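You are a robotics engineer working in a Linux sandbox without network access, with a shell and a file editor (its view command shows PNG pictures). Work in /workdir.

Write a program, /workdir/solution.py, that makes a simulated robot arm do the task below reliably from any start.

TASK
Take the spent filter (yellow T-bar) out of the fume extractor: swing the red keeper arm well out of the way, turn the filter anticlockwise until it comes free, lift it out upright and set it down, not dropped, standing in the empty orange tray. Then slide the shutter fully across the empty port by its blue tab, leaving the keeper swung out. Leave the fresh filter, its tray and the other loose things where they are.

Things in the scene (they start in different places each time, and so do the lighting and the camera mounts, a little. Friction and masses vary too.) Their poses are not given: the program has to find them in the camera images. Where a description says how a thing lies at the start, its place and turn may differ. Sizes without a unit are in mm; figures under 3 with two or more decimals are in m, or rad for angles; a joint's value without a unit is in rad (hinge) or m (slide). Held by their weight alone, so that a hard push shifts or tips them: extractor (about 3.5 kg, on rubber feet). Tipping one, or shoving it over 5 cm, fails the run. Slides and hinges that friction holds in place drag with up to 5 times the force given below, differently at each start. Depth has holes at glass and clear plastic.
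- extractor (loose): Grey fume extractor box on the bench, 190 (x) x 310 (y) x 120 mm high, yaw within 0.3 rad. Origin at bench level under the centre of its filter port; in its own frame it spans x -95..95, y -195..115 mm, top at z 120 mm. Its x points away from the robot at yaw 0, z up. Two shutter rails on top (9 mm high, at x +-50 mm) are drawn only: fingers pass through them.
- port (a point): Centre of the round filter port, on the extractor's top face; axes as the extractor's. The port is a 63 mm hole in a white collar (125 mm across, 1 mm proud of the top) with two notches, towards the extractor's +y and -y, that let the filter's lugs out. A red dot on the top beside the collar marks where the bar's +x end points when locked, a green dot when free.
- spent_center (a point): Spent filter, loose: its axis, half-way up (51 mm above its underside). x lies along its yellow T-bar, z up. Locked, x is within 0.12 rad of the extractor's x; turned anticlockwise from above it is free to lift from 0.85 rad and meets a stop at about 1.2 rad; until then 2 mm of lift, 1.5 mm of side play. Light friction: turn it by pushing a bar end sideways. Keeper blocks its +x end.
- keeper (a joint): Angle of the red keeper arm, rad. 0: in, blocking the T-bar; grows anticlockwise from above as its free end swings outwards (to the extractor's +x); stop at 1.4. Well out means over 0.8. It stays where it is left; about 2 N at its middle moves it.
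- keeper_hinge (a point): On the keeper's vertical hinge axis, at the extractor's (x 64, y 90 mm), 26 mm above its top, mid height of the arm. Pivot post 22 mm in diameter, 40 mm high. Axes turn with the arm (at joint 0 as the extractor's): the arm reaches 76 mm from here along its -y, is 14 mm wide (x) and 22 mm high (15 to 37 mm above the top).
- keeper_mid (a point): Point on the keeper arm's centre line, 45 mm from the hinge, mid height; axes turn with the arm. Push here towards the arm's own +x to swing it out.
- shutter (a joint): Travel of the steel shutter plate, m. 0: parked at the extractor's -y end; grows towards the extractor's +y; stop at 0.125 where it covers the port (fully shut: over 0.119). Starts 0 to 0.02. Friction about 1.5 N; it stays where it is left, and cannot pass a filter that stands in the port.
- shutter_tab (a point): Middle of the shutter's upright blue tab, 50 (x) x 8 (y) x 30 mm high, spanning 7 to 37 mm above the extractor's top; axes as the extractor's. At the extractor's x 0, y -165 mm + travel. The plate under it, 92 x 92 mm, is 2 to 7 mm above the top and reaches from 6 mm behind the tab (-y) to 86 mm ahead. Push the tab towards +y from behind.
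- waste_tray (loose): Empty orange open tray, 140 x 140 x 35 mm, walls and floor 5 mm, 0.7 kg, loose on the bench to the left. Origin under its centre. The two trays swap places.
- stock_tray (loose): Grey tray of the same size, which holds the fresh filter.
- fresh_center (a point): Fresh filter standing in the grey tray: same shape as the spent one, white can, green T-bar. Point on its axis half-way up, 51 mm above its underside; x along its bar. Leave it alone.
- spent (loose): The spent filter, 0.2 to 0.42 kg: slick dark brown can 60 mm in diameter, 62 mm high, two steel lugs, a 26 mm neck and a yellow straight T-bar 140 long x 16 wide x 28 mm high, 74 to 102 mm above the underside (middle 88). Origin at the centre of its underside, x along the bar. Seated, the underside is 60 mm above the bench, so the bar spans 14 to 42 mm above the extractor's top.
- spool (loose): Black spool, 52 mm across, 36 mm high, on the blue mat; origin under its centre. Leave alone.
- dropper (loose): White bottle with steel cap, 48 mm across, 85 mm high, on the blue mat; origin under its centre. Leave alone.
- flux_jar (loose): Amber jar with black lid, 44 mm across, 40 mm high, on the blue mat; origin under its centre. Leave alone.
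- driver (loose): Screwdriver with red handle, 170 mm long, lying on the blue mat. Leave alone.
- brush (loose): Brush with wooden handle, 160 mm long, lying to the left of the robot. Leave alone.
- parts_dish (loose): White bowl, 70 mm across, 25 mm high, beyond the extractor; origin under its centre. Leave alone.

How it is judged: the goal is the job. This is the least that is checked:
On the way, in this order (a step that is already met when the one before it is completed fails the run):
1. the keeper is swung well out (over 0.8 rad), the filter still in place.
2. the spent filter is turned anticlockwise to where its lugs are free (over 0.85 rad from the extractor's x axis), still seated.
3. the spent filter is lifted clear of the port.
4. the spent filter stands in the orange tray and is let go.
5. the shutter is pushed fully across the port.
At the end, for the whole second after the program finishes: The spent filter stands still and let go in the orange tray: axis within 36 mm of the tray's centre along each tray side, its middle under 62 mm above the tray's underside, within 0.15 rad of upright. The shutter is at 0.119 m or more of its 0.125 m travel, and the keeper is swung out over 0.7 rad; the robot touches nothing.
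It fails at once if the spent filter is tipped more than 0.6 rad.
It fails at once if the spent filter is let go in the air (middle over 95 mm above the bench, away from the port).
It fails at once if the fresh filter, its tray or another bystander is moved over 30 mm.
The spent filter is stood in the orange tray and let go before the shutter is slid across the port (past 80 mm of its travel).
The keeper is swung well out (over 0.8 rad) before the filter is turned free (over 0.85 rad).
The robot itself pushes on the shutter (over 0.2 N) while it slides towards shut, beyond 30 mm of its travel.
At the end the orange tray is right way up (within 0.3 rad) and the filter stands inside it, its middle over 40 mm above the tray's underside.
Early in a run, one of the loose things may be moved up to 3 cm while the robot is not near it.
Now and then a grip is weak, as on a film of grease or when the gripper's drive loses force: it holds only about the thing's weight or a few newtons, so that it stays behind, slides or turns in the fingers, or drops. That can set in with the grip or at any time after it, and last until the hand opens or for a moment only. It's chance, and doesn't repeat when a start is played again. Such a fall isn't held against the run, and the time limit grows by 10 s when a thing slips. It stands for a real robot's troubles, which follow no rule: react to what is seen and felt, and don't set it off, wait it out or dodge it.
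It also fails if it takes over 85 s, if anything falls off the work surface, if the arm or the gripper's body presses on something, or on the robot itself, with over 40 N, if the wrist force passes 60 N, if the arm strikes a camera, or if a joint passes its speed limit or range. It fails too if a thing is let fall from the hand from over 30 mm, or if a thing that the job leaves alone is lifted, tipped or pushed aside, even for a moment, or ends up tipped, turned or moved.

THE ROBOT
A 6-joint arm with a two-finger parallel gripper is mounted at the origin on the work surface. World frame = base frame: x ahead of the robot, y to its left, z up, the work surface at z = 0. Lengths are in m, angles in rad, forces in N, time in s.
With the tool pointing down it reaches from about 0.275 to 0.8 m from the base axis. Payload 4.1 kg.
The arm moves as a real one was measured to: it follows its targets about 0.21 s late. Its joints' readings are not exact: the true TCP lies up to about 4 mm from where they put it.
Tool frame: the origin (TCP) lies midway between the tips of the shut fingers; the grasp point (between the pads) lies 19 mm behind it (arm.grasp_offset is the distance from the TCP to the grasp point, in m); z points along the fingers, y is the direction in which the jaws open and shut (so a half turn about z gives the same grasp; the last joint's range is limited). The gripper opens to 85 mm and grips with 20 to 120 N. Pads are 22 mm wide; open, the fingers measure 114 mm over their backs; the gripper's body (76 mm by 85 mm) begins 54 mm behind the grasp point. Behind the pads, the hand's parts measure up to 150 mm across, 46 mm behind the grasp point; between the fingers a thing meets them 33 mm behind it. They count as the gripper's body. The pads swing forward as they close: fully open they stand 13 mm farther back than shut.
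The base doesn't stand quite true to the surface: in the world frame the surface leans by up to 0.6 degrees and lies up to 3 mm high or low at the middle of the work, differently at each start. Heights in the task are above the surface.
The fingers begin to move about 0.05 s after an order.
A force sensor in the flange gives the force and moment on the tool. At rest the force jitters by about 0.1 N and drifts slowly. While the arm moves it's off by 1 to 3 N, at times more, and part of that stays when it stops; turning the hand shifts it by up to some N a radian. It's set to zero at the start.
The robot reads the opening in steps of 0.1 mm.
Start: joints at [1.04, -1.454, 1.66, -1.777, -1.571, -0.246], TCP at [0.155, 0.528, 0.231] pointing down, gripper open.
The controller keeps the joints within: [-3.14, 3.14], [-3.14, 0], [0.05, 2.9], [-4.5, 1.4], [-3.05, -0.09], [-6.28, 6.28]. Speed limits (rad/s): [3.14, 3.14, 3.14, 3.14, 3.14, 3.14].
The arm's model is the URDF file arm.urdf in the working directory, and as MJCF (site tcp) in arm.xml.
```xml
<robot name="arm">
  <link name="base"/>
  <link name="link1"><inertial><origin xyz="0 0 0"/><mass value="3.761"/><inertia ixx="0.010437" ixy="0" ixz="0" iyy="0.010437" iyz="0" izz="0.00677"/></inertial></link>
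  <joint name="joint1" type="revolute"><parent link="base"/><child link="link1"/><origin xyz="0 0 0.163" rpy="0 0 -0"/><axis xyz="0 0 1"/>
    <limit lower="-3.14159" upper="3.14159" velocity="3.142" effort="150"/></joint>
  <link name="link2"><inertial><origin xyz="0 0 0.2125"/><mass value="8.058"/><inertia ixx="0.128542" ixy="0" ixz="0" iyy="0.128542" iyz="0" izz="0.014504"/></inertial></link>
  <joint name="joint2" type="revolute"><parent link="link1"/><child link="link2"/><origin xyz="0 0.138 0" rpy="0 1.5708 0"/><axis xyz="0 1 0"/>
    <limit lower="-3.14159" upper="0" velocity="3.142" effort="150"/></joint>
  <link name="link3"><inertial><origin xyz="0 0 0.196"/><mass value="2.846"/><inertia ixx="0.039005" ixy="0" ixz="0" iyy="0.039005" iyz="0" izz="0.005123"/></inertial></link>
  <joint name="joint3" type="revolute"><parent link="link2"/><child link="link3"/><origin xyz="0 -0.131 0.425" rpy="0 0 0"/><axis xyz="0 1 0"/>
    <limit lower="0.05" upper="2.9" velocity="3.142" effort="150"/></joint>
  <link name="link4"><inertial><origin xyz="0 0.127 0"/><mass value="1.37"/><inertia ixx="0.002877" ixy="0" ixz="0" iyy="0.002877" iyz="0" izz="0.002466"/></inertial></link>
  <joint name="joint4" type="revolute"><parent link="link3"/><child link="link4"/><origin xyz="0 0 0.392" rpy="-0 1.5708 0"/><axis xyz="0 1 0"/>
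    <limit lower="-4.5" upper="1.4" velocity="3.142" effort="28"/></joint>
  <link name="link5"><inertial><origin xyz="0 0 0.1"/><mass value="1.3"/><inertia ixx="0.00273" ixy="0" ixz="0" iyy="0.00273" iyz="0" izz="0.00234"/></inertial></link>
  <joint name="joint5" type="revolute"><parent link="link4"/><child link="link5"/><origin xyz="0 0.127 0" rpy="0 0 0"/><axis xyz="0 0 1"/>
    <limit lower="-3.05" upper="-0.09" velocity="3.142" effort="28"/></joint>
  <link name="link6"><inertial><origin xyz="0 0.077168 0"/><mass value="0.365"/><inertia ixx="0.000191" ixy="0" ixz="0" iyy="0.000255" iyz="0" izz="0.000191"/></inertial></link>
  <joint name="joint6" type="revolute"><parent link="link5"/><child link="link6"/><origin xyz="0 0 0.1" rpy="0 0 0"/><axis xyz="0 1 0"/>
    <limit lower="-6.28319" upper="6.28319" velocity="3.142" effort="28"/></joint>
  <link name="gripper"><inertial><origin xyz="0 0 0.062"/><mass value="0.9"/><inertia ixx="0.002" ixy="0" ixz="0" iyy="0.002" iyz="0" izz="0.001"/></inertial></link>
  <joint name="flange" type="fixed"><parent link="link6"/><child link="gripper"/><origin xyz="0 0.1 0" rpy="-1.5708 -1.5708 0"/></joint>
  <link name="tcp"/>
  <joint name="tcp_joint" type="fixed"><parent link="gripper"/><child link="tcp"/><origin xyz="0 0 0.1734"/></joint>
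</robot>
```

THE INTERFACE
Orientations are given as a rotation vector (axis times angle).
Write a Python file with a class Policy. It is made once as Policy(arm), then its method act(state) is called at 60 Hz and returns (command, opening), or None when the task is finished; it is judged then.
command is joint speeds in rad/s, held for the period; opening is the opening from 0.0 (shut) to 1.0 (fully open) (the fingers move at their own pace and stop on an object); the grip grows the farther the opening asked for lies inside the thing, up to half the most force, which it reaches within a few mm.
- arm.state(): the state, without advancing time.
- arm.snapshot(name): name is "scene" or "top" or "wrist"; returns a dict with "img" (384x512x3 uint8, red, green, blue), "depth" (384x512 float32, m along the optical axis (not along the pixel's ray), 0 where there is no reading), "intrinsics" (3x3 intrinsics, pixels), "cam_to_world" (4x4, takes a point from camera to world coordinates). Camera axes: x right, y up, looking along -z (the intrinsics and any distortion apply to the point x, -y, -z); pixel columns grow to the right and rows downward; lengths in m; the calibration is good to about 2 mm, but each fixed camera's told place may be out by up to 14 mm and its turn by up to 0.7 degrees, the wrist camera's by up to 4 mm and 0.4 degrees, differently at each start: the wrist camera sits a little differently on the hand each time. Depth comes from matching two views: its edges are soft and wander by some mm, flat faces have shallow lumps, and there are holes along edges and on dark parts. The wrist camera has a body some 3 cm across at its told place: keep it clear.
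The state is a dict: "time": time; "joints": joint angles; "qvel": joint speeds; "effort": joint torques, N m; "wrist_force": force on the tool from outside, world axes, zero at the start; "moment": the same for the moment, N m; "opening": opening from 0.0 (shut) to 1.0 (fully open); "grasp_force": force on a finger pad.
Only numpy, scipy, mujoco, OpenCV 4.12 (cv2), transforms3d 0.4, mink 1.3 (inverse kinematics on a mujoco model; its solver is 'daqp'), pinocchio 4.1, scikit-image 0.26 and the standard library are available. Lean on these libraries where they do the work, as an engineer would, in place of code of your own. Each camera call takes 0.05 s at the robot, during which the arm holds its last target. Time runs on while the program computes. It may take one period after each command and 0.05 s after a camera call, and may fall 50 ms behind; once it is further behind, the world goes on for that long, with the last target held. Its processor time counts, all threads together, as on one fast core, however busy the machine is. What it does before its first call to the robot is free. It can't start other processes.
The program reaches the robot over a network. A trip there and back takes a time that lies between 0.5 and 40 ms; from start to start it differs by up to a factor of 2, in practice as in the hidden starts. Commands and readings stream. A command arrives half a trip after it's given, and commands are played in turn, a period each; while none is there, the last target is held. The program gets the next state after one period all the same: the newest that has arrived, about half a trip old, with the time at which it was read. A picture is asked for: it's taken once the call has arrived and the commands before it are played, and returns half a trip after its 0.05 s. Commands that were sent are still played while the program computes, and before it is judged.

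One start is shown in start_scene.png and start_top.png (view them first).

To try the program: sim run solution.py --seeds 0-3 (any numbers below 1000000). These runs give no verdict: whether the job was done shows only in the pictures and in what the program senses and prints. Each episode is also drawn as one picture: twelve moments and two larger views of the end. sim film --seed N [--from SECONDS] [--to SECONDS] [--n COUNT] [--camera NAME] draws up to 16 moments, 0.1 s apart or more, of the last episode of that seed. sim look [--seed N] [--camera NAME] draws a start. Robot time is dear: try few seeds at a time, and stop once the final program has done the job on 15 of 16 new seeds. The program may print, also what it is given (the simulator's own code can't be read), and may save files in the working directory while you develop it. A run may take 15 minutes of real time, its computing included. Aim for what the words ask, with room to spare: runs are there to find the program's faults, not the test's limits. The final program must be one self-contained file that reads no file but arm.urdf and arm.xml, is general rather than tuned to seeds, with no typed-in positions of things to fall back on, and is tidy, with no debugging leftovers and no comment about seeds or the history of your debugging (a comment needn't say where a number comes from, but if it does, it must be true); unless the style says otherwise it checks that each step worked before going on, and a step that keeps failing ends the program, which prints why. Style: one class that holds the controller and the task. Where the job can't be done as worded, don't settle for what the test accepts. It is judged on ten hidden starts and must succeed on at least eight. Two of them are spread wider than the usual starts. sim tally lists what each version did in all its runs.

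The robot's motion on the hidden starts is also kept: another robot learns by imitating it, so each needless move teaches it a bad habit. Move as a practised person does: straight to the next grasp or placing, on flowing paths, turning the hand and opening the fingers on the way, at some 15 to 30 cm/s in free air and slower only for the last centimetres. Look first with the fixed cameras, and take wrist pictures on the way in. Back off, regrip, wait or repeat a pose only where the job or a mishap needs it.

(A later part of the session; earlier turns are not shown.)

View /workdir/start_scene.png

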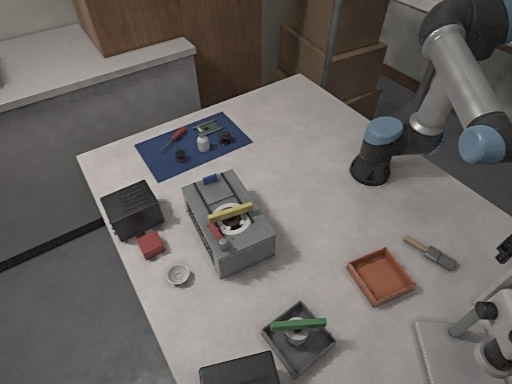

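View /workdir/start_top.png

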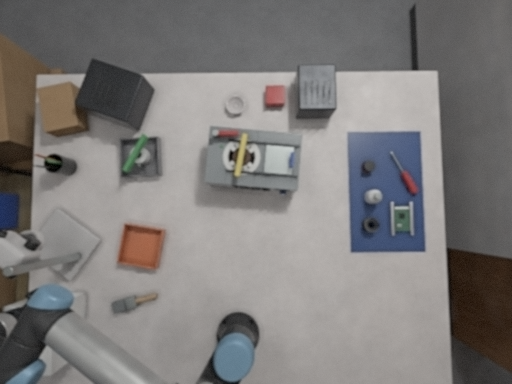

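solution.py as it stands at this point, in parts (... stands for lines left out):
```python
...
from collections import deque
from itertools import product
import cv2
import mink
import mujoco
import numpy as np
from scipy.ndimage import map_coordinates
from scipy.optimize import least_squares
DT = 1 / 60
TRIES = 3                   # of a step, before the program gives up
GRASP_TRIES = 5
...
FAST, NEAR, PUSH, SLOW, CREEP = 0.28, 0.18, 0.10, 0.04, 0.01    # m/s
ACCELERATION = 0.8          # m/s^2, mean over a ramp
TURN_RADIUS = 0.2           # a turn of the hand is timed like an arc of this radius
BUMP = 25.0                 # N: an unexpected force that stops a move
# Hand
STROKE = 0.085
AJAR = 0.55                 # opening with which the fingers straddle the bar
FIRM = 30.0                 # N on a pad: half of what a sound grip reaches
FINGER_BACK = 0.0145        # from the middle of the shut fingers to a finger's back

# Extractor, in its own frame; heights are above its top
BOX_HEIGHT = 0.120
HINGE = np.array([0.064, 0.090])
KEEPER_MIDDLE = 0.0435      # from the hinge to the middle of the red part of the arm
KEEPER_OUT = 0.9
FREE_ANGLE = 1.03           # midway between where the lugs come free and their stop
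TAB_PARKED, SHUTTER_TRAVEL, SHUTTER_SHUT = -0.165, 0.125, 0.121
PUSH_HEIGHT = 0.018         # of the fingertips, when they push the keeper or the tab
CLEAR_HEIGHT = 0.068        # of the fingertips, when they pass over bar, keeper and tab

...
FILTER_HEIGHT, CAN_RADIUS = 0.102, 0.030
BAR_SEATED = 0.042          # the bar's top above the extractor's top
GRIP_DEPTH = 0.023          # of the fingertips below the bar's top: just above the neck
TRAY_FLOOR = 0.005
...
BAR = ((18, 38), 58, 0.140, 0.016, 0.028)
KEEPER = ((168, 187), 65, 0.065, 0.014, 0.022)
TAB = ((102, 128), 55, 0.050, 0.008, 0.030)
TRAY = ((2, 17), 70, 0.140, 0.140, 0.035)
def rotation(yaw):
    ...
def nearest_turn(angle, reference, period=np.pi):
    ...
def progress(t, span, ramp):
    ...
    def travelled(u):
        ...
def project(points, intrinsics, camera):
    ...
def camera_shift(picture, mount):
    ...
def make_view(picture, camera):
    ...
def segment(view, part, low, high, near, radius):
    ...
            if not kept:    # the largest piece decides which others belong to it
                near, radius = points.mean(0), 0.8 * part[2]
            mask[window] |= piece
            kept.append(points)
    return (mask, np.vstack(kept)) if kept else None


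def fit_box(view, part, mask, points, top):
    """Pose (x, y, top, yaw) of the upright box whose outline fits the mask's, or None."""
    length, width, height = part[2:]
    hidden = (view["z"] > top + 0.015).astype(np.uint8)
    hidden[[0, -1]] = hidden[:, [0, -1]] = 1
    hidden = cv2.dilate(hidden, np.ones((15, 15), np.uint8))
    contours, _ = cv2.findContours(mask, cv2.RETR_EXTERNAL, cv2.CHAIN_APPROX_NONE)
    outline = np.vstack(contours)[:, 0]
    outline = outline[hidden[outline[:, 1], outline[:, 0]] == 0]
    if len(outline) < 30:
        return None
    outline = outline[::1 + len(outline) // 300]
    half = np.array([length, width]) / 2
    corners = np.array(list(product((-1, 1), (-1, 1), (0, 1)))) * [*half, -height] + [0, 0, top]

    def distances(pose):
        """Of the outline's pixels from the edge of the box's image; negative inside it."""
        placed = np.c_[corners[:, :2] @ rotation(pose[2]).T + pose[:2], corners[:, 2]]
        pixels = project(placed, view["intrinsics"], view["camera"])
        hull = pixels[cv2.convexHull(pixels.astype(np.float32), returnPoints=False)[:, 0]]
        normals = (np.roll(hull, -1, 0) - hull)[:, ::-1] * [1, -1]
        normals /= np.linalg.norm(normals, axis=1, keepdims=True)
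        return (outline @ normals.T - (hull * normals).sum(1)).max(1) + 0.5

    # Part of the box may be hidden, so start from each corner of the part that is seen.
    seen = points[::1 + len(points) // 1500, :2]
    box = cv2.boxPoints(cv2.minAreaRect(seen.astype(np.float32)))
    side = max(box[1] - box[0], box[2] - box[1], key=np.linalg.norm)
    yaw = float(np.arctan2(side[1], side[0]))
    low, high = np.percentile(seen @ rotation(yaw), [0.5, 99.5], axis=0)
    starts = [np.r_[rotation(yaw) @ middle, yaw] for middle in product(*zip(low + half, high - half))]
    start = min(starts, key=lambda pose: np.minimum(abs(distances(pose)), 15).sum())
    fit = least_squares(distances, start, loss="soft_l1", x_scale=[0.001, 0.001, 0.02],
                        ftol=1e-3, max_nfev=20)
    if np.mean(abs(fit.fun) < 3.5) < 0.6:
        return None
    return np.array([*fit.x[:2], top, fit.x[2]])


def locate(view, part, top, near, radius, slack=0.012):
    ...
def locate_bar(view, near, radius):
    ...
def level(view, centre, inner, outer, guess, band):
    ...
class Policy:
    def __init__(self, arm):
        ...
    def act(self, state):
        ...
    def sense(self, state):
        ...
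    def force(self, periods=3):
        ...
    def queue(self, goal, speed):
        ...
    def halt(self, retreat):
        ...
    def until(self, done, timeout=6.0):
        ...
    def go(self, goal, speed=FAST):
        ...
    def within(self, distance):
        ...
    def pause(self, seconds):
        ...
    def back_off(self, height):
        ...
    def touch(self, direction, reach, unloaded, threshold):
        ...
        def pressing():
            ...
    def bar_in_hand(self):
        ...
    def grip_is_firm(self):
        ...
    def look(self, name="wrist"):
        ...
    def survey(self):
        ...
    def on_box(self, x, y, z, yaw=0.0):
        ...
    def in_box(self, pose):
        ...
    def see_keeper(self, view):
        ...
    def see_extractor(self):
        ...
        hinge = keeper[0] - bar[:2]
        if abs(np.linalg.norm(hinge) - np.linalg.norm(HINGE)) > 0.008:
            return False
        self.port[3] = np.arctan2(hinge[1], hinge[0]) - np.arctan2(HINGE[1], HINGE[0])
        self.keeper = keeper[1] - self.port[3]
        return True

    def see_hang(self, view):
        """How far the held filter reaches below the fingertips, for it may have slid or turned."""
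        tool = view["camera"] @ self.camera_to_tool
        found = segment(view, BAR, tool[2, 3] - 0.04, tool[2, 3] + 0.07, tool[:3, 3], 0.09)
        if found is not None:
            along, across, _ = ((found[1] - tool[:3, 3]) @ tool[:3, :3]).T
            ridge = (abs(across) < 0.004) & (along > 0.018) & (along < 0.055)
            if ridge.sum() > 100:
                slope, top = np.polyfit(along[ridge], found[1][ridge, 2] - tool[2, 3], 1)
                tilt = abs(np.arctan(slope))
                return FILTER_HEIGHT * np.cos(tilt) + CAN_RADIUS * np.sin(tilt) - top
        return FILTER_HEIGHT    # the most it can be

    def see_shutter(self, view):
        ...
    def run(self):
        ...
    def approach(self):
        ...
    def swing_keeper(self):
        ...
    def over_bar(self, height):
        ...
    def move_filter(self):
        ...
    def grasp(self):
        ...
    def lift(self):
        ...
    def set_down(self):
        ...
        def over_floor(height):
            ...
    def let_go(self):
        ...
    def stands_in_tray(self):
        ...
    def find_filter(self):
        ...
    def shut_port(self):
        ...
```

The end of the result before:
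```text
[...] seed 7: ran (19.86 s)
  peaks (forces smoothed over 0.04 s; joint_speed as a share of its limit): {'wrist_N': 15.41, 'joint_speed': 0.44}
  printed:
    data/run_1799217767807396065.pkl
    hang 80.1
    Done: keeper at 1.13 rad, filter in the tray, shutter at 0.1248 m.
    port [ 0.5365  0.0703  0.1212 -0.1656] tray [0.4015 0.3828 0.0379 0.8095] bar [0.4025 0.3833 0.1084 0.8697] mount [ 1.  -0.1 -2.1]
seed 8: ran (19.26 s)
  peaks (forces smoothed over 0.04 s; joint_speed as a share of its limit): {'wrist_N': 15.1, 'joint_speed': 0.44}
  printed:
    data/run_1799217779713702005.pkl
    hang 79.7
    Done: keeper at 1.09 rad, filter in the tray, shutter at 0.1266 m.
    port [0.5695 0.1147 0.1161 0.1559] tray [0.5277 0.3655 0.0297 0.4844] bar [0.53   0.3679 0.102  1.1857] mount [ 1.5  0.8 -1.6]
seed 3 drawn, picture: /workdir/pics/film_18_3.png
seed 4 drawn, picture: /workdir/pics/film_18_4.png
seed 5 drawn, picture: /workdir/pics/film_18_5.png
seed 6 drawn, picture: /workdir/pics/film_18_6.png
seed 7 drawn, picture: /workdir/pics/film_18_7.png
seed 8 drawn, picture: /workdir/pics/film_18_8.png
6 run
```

```bash
cd /workdir; cat > ends.py <<'E'
import sys,cv2,numpy as np
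ims=[]
for f in sys.argv[1:]:
    im=cv2.resize(cv2.imread(f)[675:],None,fx=.55,fy=.55,interpolation=cv2.INTER_AREA);cv2.putText(im,f.split('_')[-1][:-4],(10,235),0,.8,(0,255,0),2);ims.append(im)
while len(ims)%3:ims.append(im*0)
cv2.imwrite('pics/ends.png',np.vstack([np.hstack(ims[i:i+3]) for i in range(0,len(ims),3)]))
E
python ends.py pics/film_18_*
cat > fault.py <<'E'
_P2=Policy
class Policy(_P2):
    t_f=None
    def act(s,st):
        if s.t_f is None and s.holding and (COND): s.t_f=st['time']; print('FAULT at',s.t_f)
        on = s.t_f is not None and st['time']<s.t_f+DUR
        r=super().act(st)
        if r is not None and on and r[1]==0: r=(r[0],0.24)
        return r
E
mk(){ (cat solution.py hooks.py; sed "s/COND/$2/; s/DUR/$3/" fault.py) > $1; }
mk fa.py "s.pose[2]>s.port[2]+.024" 0.4
mk fb.py "s.in_box(s.pose)[1]>.23" 0.25
mk fc.py "s.in_box(s.pose)[1]>.012" 0.25
sim run fa.py --seeds 3 & sim run fb.py --seeds 7 & sim run fc.py --seeds 5; wait
```

View /workdir/pics/ends.png

```text
seed 5: stopped at 13.94 s: the force at the wrist passed 60 N (13.94 s)
  peaks (forces smoothed over 0.04 s; joint_speed as a share of its limit): {'wrist_N': 67.89, 'joint_speed': 0.48}
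  printed:
    data/run_1799217922884724012.pkl
    FAULT at 8.9083
    The filter has slipped out of the fingers.
    Stopped by a force of 28 N.
seed 5 drawn, picture: /workdir/pics/film_21_5.png
1 run
seed 7: ran (14.42 s)
  peaks (forces smoothed over 0.04 s; joint_speed as a share of its limit): {'wrist_N': 11.03, 'joint_speed': 0.44}
  printed:
    data/run_1799217923070447451.pkl
    FAULT at 9.55
    The filter has slipped out of the fingers.
    Giving up: the filter is not seen standing anywhere
    port [ 0.5365  0.0703  0.1212 -0.1656] tray [0.4015 0.3828 0.0379 0.8095] bar [ 0.3738  0.5349  0.0785 -0.9134] mount [ 1.  -0.1 -2.1]
seed 7 drawn, picture: /workdir/pics/film_20_7.png
1 run
seed 3: ran (25.5 s)
  peaks (forces smoothed over 0.04 s; joint_speed as a share of its limit): {'wrist_N': 16.25, 'joint_speed': 0.44}
  printed:
    data/run_1799217921570890730.pkl
    FAULT at 8.2667
    The filter has slipped out of the fingers.
    hang 79.6
    Done: keeper at 1.13 rad, filter in the tray, shutter at 0.1256 m.
    port [ 0.5386 -0.0471  0.1155  0.0428] tray [0.4183 0.3678 0.0297 0.9422] bar [0.4181 0.3674 0.1014 1.0778] mount [-0.2 -0.3 -2.4]
seed 3 drawn, picture: /workdir/pics/film_19_3.png
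1 run
```

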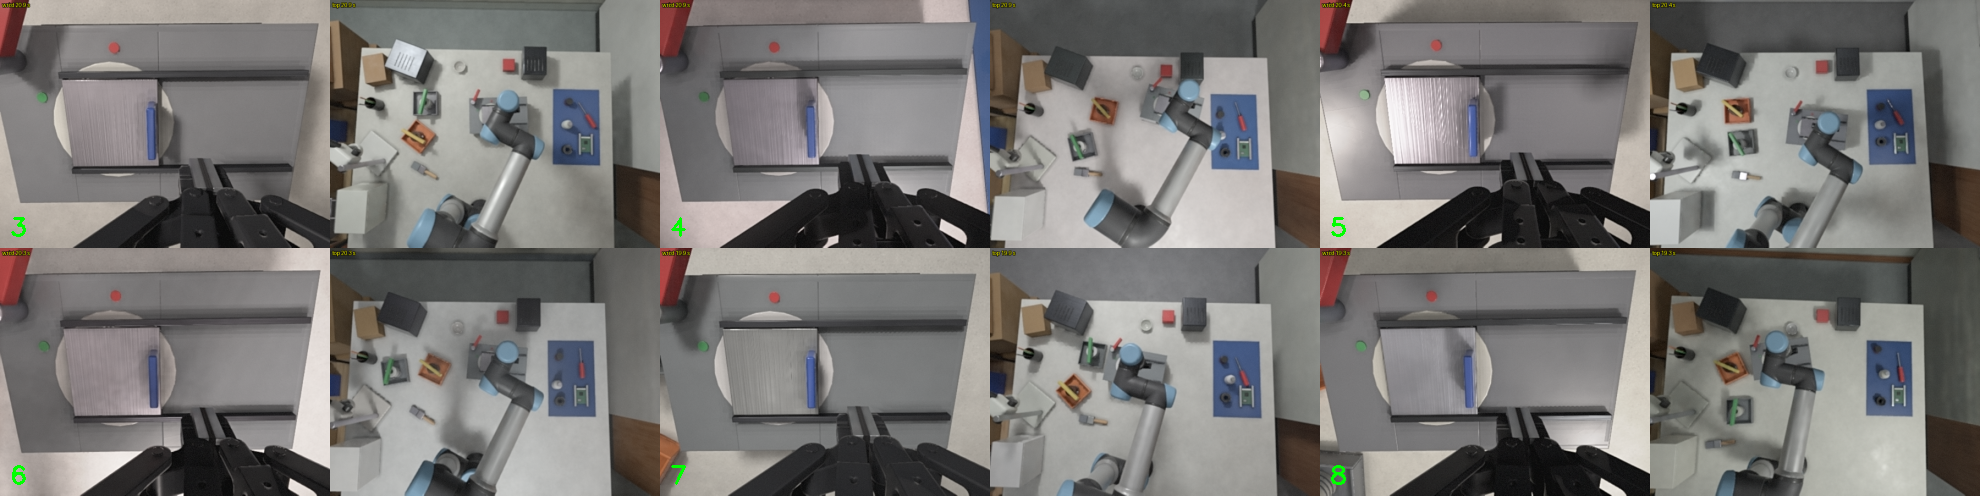

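```bash
cd /workdir; sim film --seed 5 --from 8.8 --to 13.9 --n 16; sim film --seed 7 --from 9.5 --to 11 --n 12; python show.py data/run_1799217923070447451.pkl 0; ls -t pics | head
```

View /workdir/pics/film_21_5.png

View /workdir/pics/film_20_7.png

```text
picture: /workdir/pics/part_0_5.png
picture: /workdir/pics/part_1_7.png
cpu [(0.0, 0.164), (2.8, 0.076), (5.1, 0.065), (9.6, 0.07), (10.8, 0.113), (12.4, 0.126), (12.9, 0.054)]
0.00 (0.14, 0.016, 0.028) [   2.3   -2.9   43.0] 0.032
0.00 (0.14, 0.14, 0.035) [-176.1  295.5  -84.0] 0.977
2.78 (0.14, 0.016, 0.028) [   0.0    0.0   42.0] 0.023
2.78 (0.065, 0.014, 0.022) [  67.9   47.2   37.0] 1.651
5.08 (0.14, 0.016, 0.028) [  -0.1   -0.9   40.6] 0.034
5.08 (0.065, 0.014, 0.022) [ 103.0   70.7   37.0] -0.443
9.57 (0.14, 0.14, 0.035) [-184.6  286.1  -85.0] 0.975
10.84 (0.14, 0.016, 0.028) None
10.84 (0.14, 0.016, 0.028) [-238.2  431.3  -44.9] -0.770
12.40 (0.14, 0.016, 0.028) None
12.40 (0.14, 0.016, 0.028) [-237.0  431.4  -42.6] -0.748
12.92 (0.14, 0.016, 0.028) None
s.png
part_1_7.png
part_0_5.png
film_19_3.png
film_20_7.png
film_21_5.png
ends.png
film_18_8.png
film_18_7.png
film_18_6.png
```

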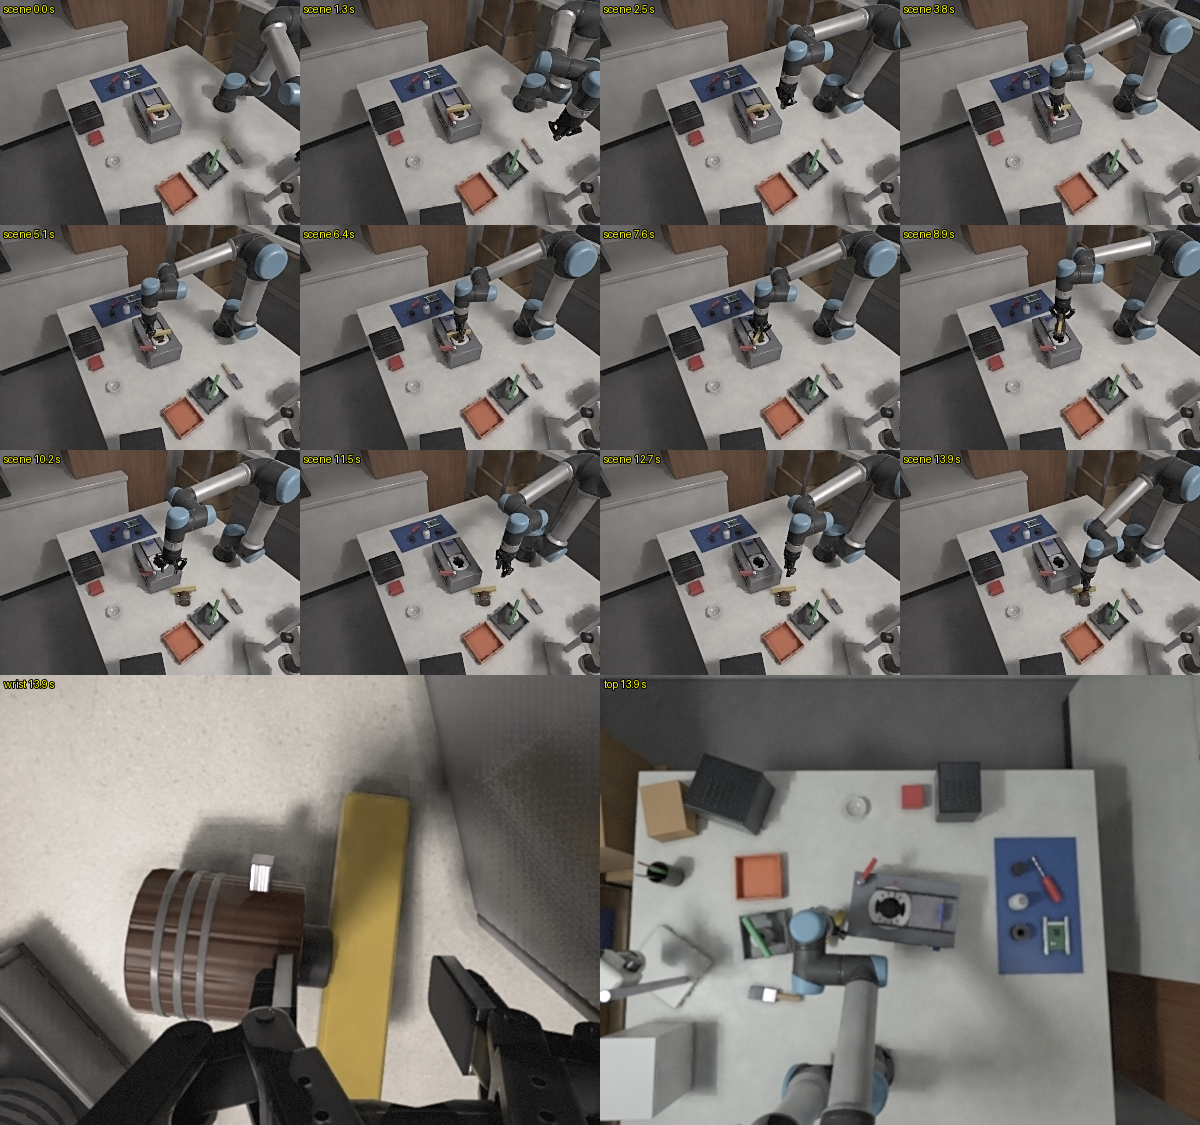

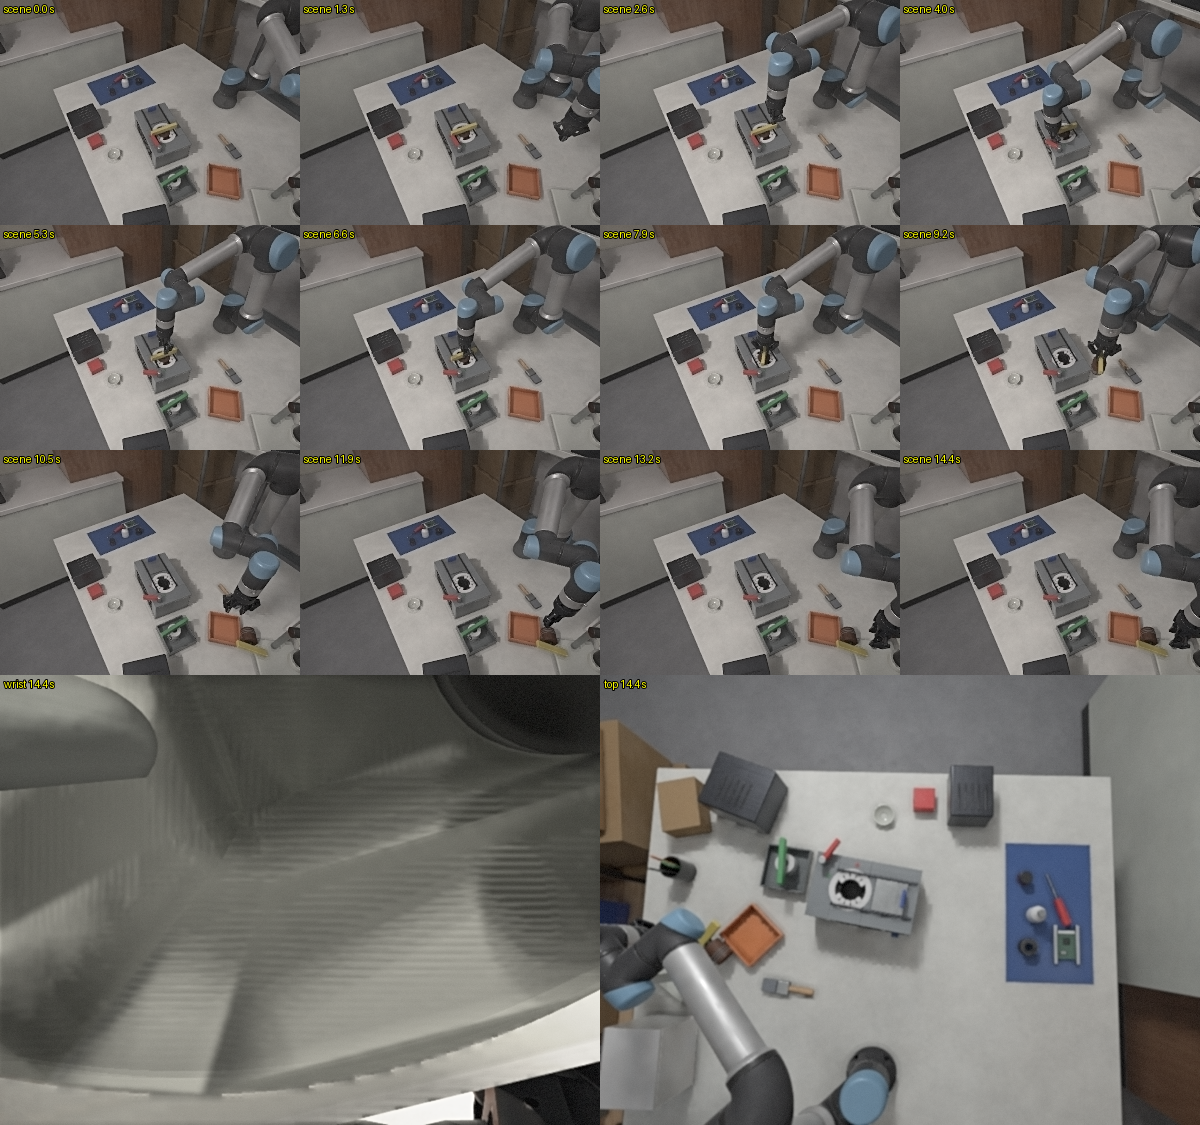

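View /workdir/pics/part_0_5.png

View /workdir/pics/part_1_7.png

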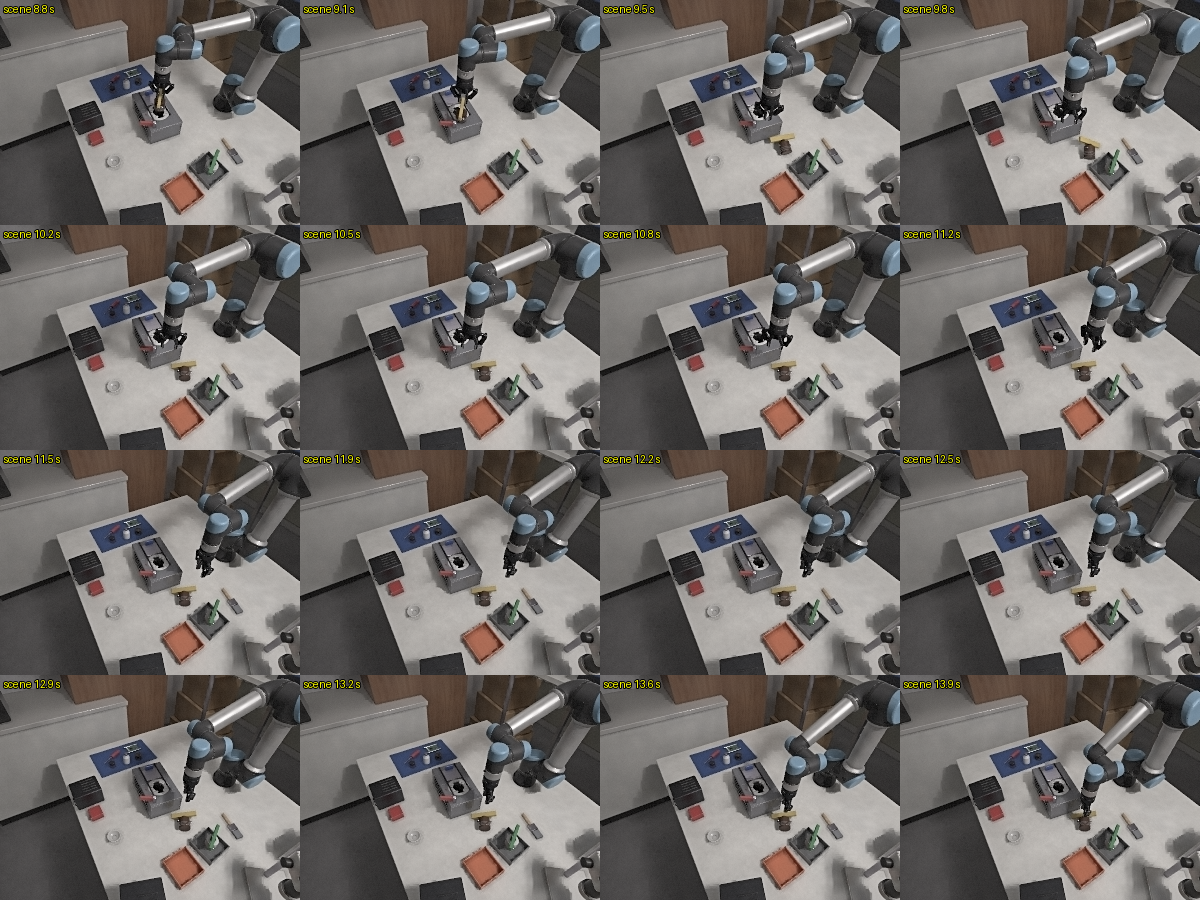

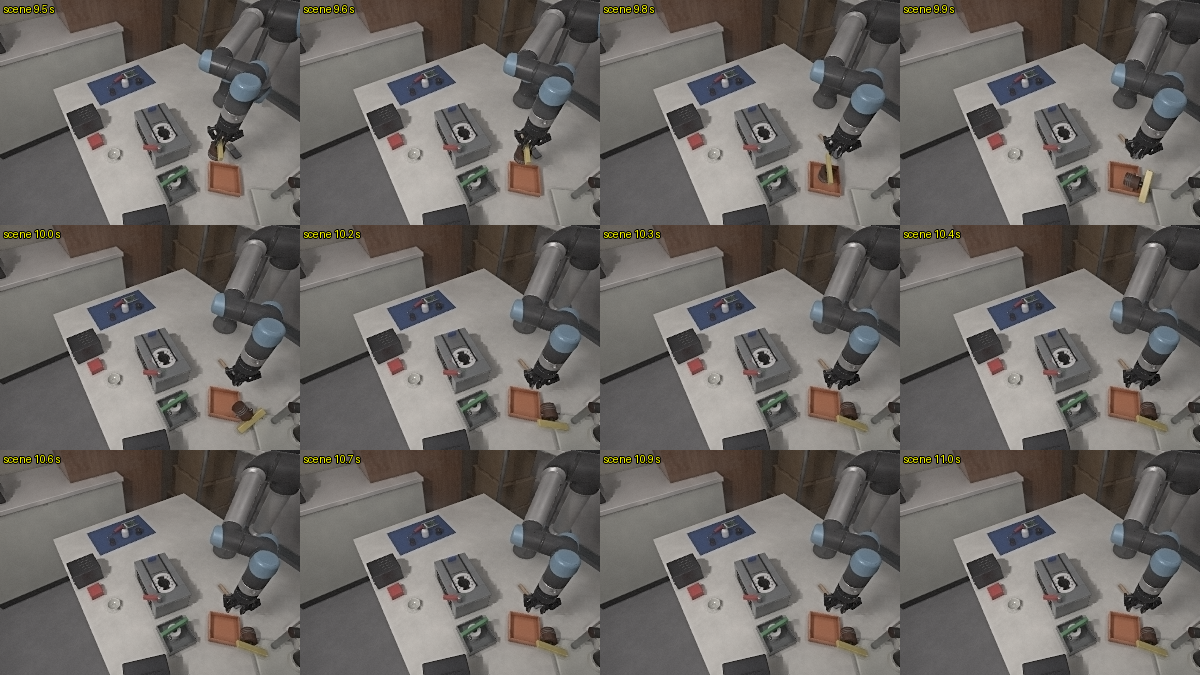

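```bash
cd /workdir; python - <<'E'
s=open('solution.py').read()
def rep(a,b):
    global s
    assert s.count(a)==1,a
    s=s.replace(a,b)
def between(a,b,new):
    global s
    i=s.index(a);j=s.index(b,i);s=s[:i]+new+s[j:]
between("def fit_box","def level",'''def placements(size, points):
    """Where a box may lie, of which these points are seen: flush with each of their corners."""
    seen = points[::1 + len(points) // 1500, :2]
    corners = cv2.boxPoints(cv2.minAreaRect(seen.astype(np.float32)))
    side = max(corners[1] - corners[0], corners[2] - corners[1], key=np.linalg.norm)
    yaw = float(np.arctan2(side[1], side[0]))
    low, high = np.percentile(seen @ rotation(yaw), [0.5, 99.5], axis=0)
    half = np.array(size[:2]) / 2
    return [np.r_[rotation(yaw) @ middle, yaw] for middle in product(*zip(low + half, high - half))]


def fit_box(view, size, mask, top, starts, tolerance=3.5):
    """Pose (x, y, top, yaw) of the upright box whose outline fits the mask's, or None."""
    hidden = (view["z"] > top + 0.015).astype(np.uint8)
    hidden[[0, -1]] = hidden[:, [0, -1]] = 1
    hidden = cv2.dilate(hidden, np.ones((15, 15), np.uint8))
    contours, _ = cv2.findContours(mask, cv2.RETR_EXTERNAL, cv2.CHAIN_APPROX_NONE)
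    outline = np.vstack([np.empty((0, 1, 2), int), *contours])[:, 0]
    outline = outline[hidden[outline[:, 1], outline[:, 0]] == 0]
    if len(outline) < 30:
        return None
    outline = outline[::1 + len(outline) // 300]
    corners = np.array(list(product((-0.5, 0.5), (-0.5, 0.5), (0, -1)))) * size + [0, 0, top]

    def distances(pose):
        """Of the outline's pixels from the edge of the box's image; negative inside it."""
        placed = np.c_[corners[:, :2] @ rotation(pose[2]).T + pose[:2], corners[:, 2]]
        pixels = project(placed, view["intrinsics"], view["camera"])
        hull = pixels[cv2.convexHull(pixels.astype(np.float32), returnPoints=False)[:, 0]]
        normals = (np.roll(hull, -1, 0) - hull)[:, ::-1] * [1, -1]
        normals /= np.linalg.norm(normals, axis=1, keepdims=True)
        return (outline @ normals.T - (hull * normals).sum(1)).max(1) + 0.5

    start = min(starts, key=lambda pose: np.minimum(abs(distances(pose)), 15).sum())
    fit = least_squares(distances, start, loss="soft_l1", x_scale=[0.001, 0.001, 0.02],
                        ftol=1e-3, max_nfev=25)
    if np.mean(abs(fit.fun) < tolerance) < 0.6:
        return None
    return np.array([*fit.x[:2], top, fit.x[2]])


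def locate(view, part, top, near, radius, slack=0.012):
    """Pose of a part whose top is at a known height, or None."""
    found = segment(view, part, top - part[4] - slack, top + 2 * slack, near, radius)
    if found is None:
        return None
    mask, points = found
    return fit_box(view, part[2:], mask, top, placements(part[2:], points))


def locate_bar(view, near, radius):
    """Pose of the yellow bar at whatever height it is; None unless it is seen, and level."""
    found = segment(view, BAR, 0.04, 0.28, near, radius)
    if found is None:
        return None
    mask, points = found
    heights = points[:, 2]
    top = np.median(heights[heights > np.percentile(heights, 90) - 0.005])
    bar = fit_box(view, BAR[2:], mask, top, placements(BAR[2:], points))
    if bar is None or abs(np.polyfit(points[:, :2] @ rotation(bar[3])[:, 0], heights, 1)[0]) > 0.25:
        return None
    return bar


''')
rep("BOX_HEIGHT = 0.120\n","BOX_HEIGHT = 0.120\nBOX_SIZE, BOX_MIDDLE = (0.190, 0.310), (0.0, -0.040)\n")
rep('''    def see_hang(self''','''    def see_shift(self, view):
        """Follow the extractor, by the edges of its top, if it has been moved since it was located."""
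        middle = self.on_box(*BOX_MIDDLE, 0)
        _, labels, stats, _ = cv2.connectedComponentsWithStats(
            (abs(view["z"] - middle[2]) < 0.015).astype(np.uint8))
        if len(stats) < 2:
            return
        mask = (labels == 1 + stats[1:, cv2.CC_STAT_AREA].argmax()).astype(np.uint8)
        box = fit_box(view, (*BOX_SIZE, 0.001), mask, middle[2], [middle[[0, 1, 3]]], tolerance=6)
        if box is not None:
            port = box - np.r_[rotation(box[3]) @ BOX_MIDDLE, 0, 0]
            if 0.007 < np.linalg.norm((port - self.port)[:2]) < 0.06:
                print("The extractor has been moved.")
                self.port = port

    def see_hang(self''')
open('solution.py','w').write(s)
h=open('hooks.py').read()
h=h.replace("def fit_box(view, part, mask, points, top):\n    r = _fit(view, part, mask, points, top)\n    _FITS.append((part,","def fit_box(view, size, mask, *a, **k):\n    r = _fit(view, size, mask, *a, **k)\n    _FITS.append(((0,0)+tuple(size),")
open('hooks.py','w').write(h)
E
cat > t3.py <<'E'
import numpy as np,pickle,glob,cv2,time,solution
from solution import *
np.set_printoptions(precision=1,suppress=True,linewidth=200)
fb=solution.fit_box
def fit(*a,**k):
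    global R;R=fb(*a,**k);return R
solution.fit_box=fit
rng=np.random.default_rng(0)
for f in sorted(glob.glob('data/run_*')):
    d=pickle.load(open(f,'rb'))
    if 'shut' not in d['log'][-2]['where']:continue
    p=Policy.__new__(Policy)
    for pic in d['pics'][-2:]:
      out=[]
      for k in range(4):
        a=rng.uniform(0,6.3);p.port=d['port']+(k>0)*np.r_[.03*np.cos(a),.03*np.sin(a),0,rng.uniform(-.1,.1)]
        v=make_view(pic,pic['cam_to_world']@d['mount']);t=time.time();solution.print=lambda *a:0;p.see_shift(v);t=time.time()-t;p.port=d['port']
        out.append(None if R is None else p.in_box(R-np.r_[rotation(R[3])@BOX_MIDDLE,0,0])[[0,1,3]]*1e3)
      print(*out,round(t,3))
E
OMP_NUM_THREADS=1 python t3.py
```

```text
[ 2.5  2.2 -1.2] None None [ 2.6  2.2 -1.5] 0.033
[ 1.1  2.  11.3] [ 1.1  2.  11.3] [ 1.1  2.  11.3] [ 1.1  2.  11.3] 0.045
[0.6 1.6 2.7] [0.8 1.6 1.5] None [0.6 1.6 2.7] 0.048
[0.3 2.9 8.4] [0.3 2.9 8.4] [0.3 2.9 8.4] [0.3 2.9 8.4] 0.065
[ 3.2  1.9 -9.5] None [ 3.2  1.9 -9.5] None 0.047
[1.4 2.9 1.9] [1.4 2.9 1.9] [1.4 2.9 1.9] [1.4 2.9 1.9] 0.054
[ 1.3  2.6 -0.9] [ 1.3  2.6 -0.9] [ 1.3  2.6 -0.9] [ 1.3  2.6 -0.9] 0.036
[0.7 2.2 2.3] [0.7 2.2 2.3] [0.7 2.2 2.3] [0.7 2.2 2.3] 0.027
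[1.8 2.  1.1] [1.8 2.  1.3] None [1.8 2.  1.2] 0.035
[ 0.6  2.  10.3] [ 0.6  2.  10.3] [ 0.6  2.  10.3] [ 0.6  2.  10.3] 0.033
[0.6 1.7 5.4] None [0.5 1.7 5.5] [0.6 1.7 5.3] 0.039
[ 0.1  1.8 11. ] [ 0.1  1.8 11. ] [ 0.1  1.8 11. ] [ 0.1  1.8 11. ] 0.036
None None None None 0.031
[-0.1  3.1  0. ] [-0.1  3.1  0. ] [-0.1  3.1  0. ] [-0.1  3.1  0. ] 0.058
[2.4 1.9 6. ] None [2.3 1.9 6. ] [2.3 1.9 6. ] 0.039
[ 1.6  1.8 11.9] [ 1.6  1.8 11.9] [ 1.6  1.8 11.9] [ 1.6  1.8 11.9] 0.05
[ 3.2  1.9 -9.7] [ 3.2  1.9 -9.5] [ 3.2  1.9 -9.5] [ 3.2  1.9 -9.5] 0.04
[1.4 2.9 1. ] [1.4 2.9 1. ] [1.4 2.9 1. ] [1.4 2.9 1. ] 0.051
```

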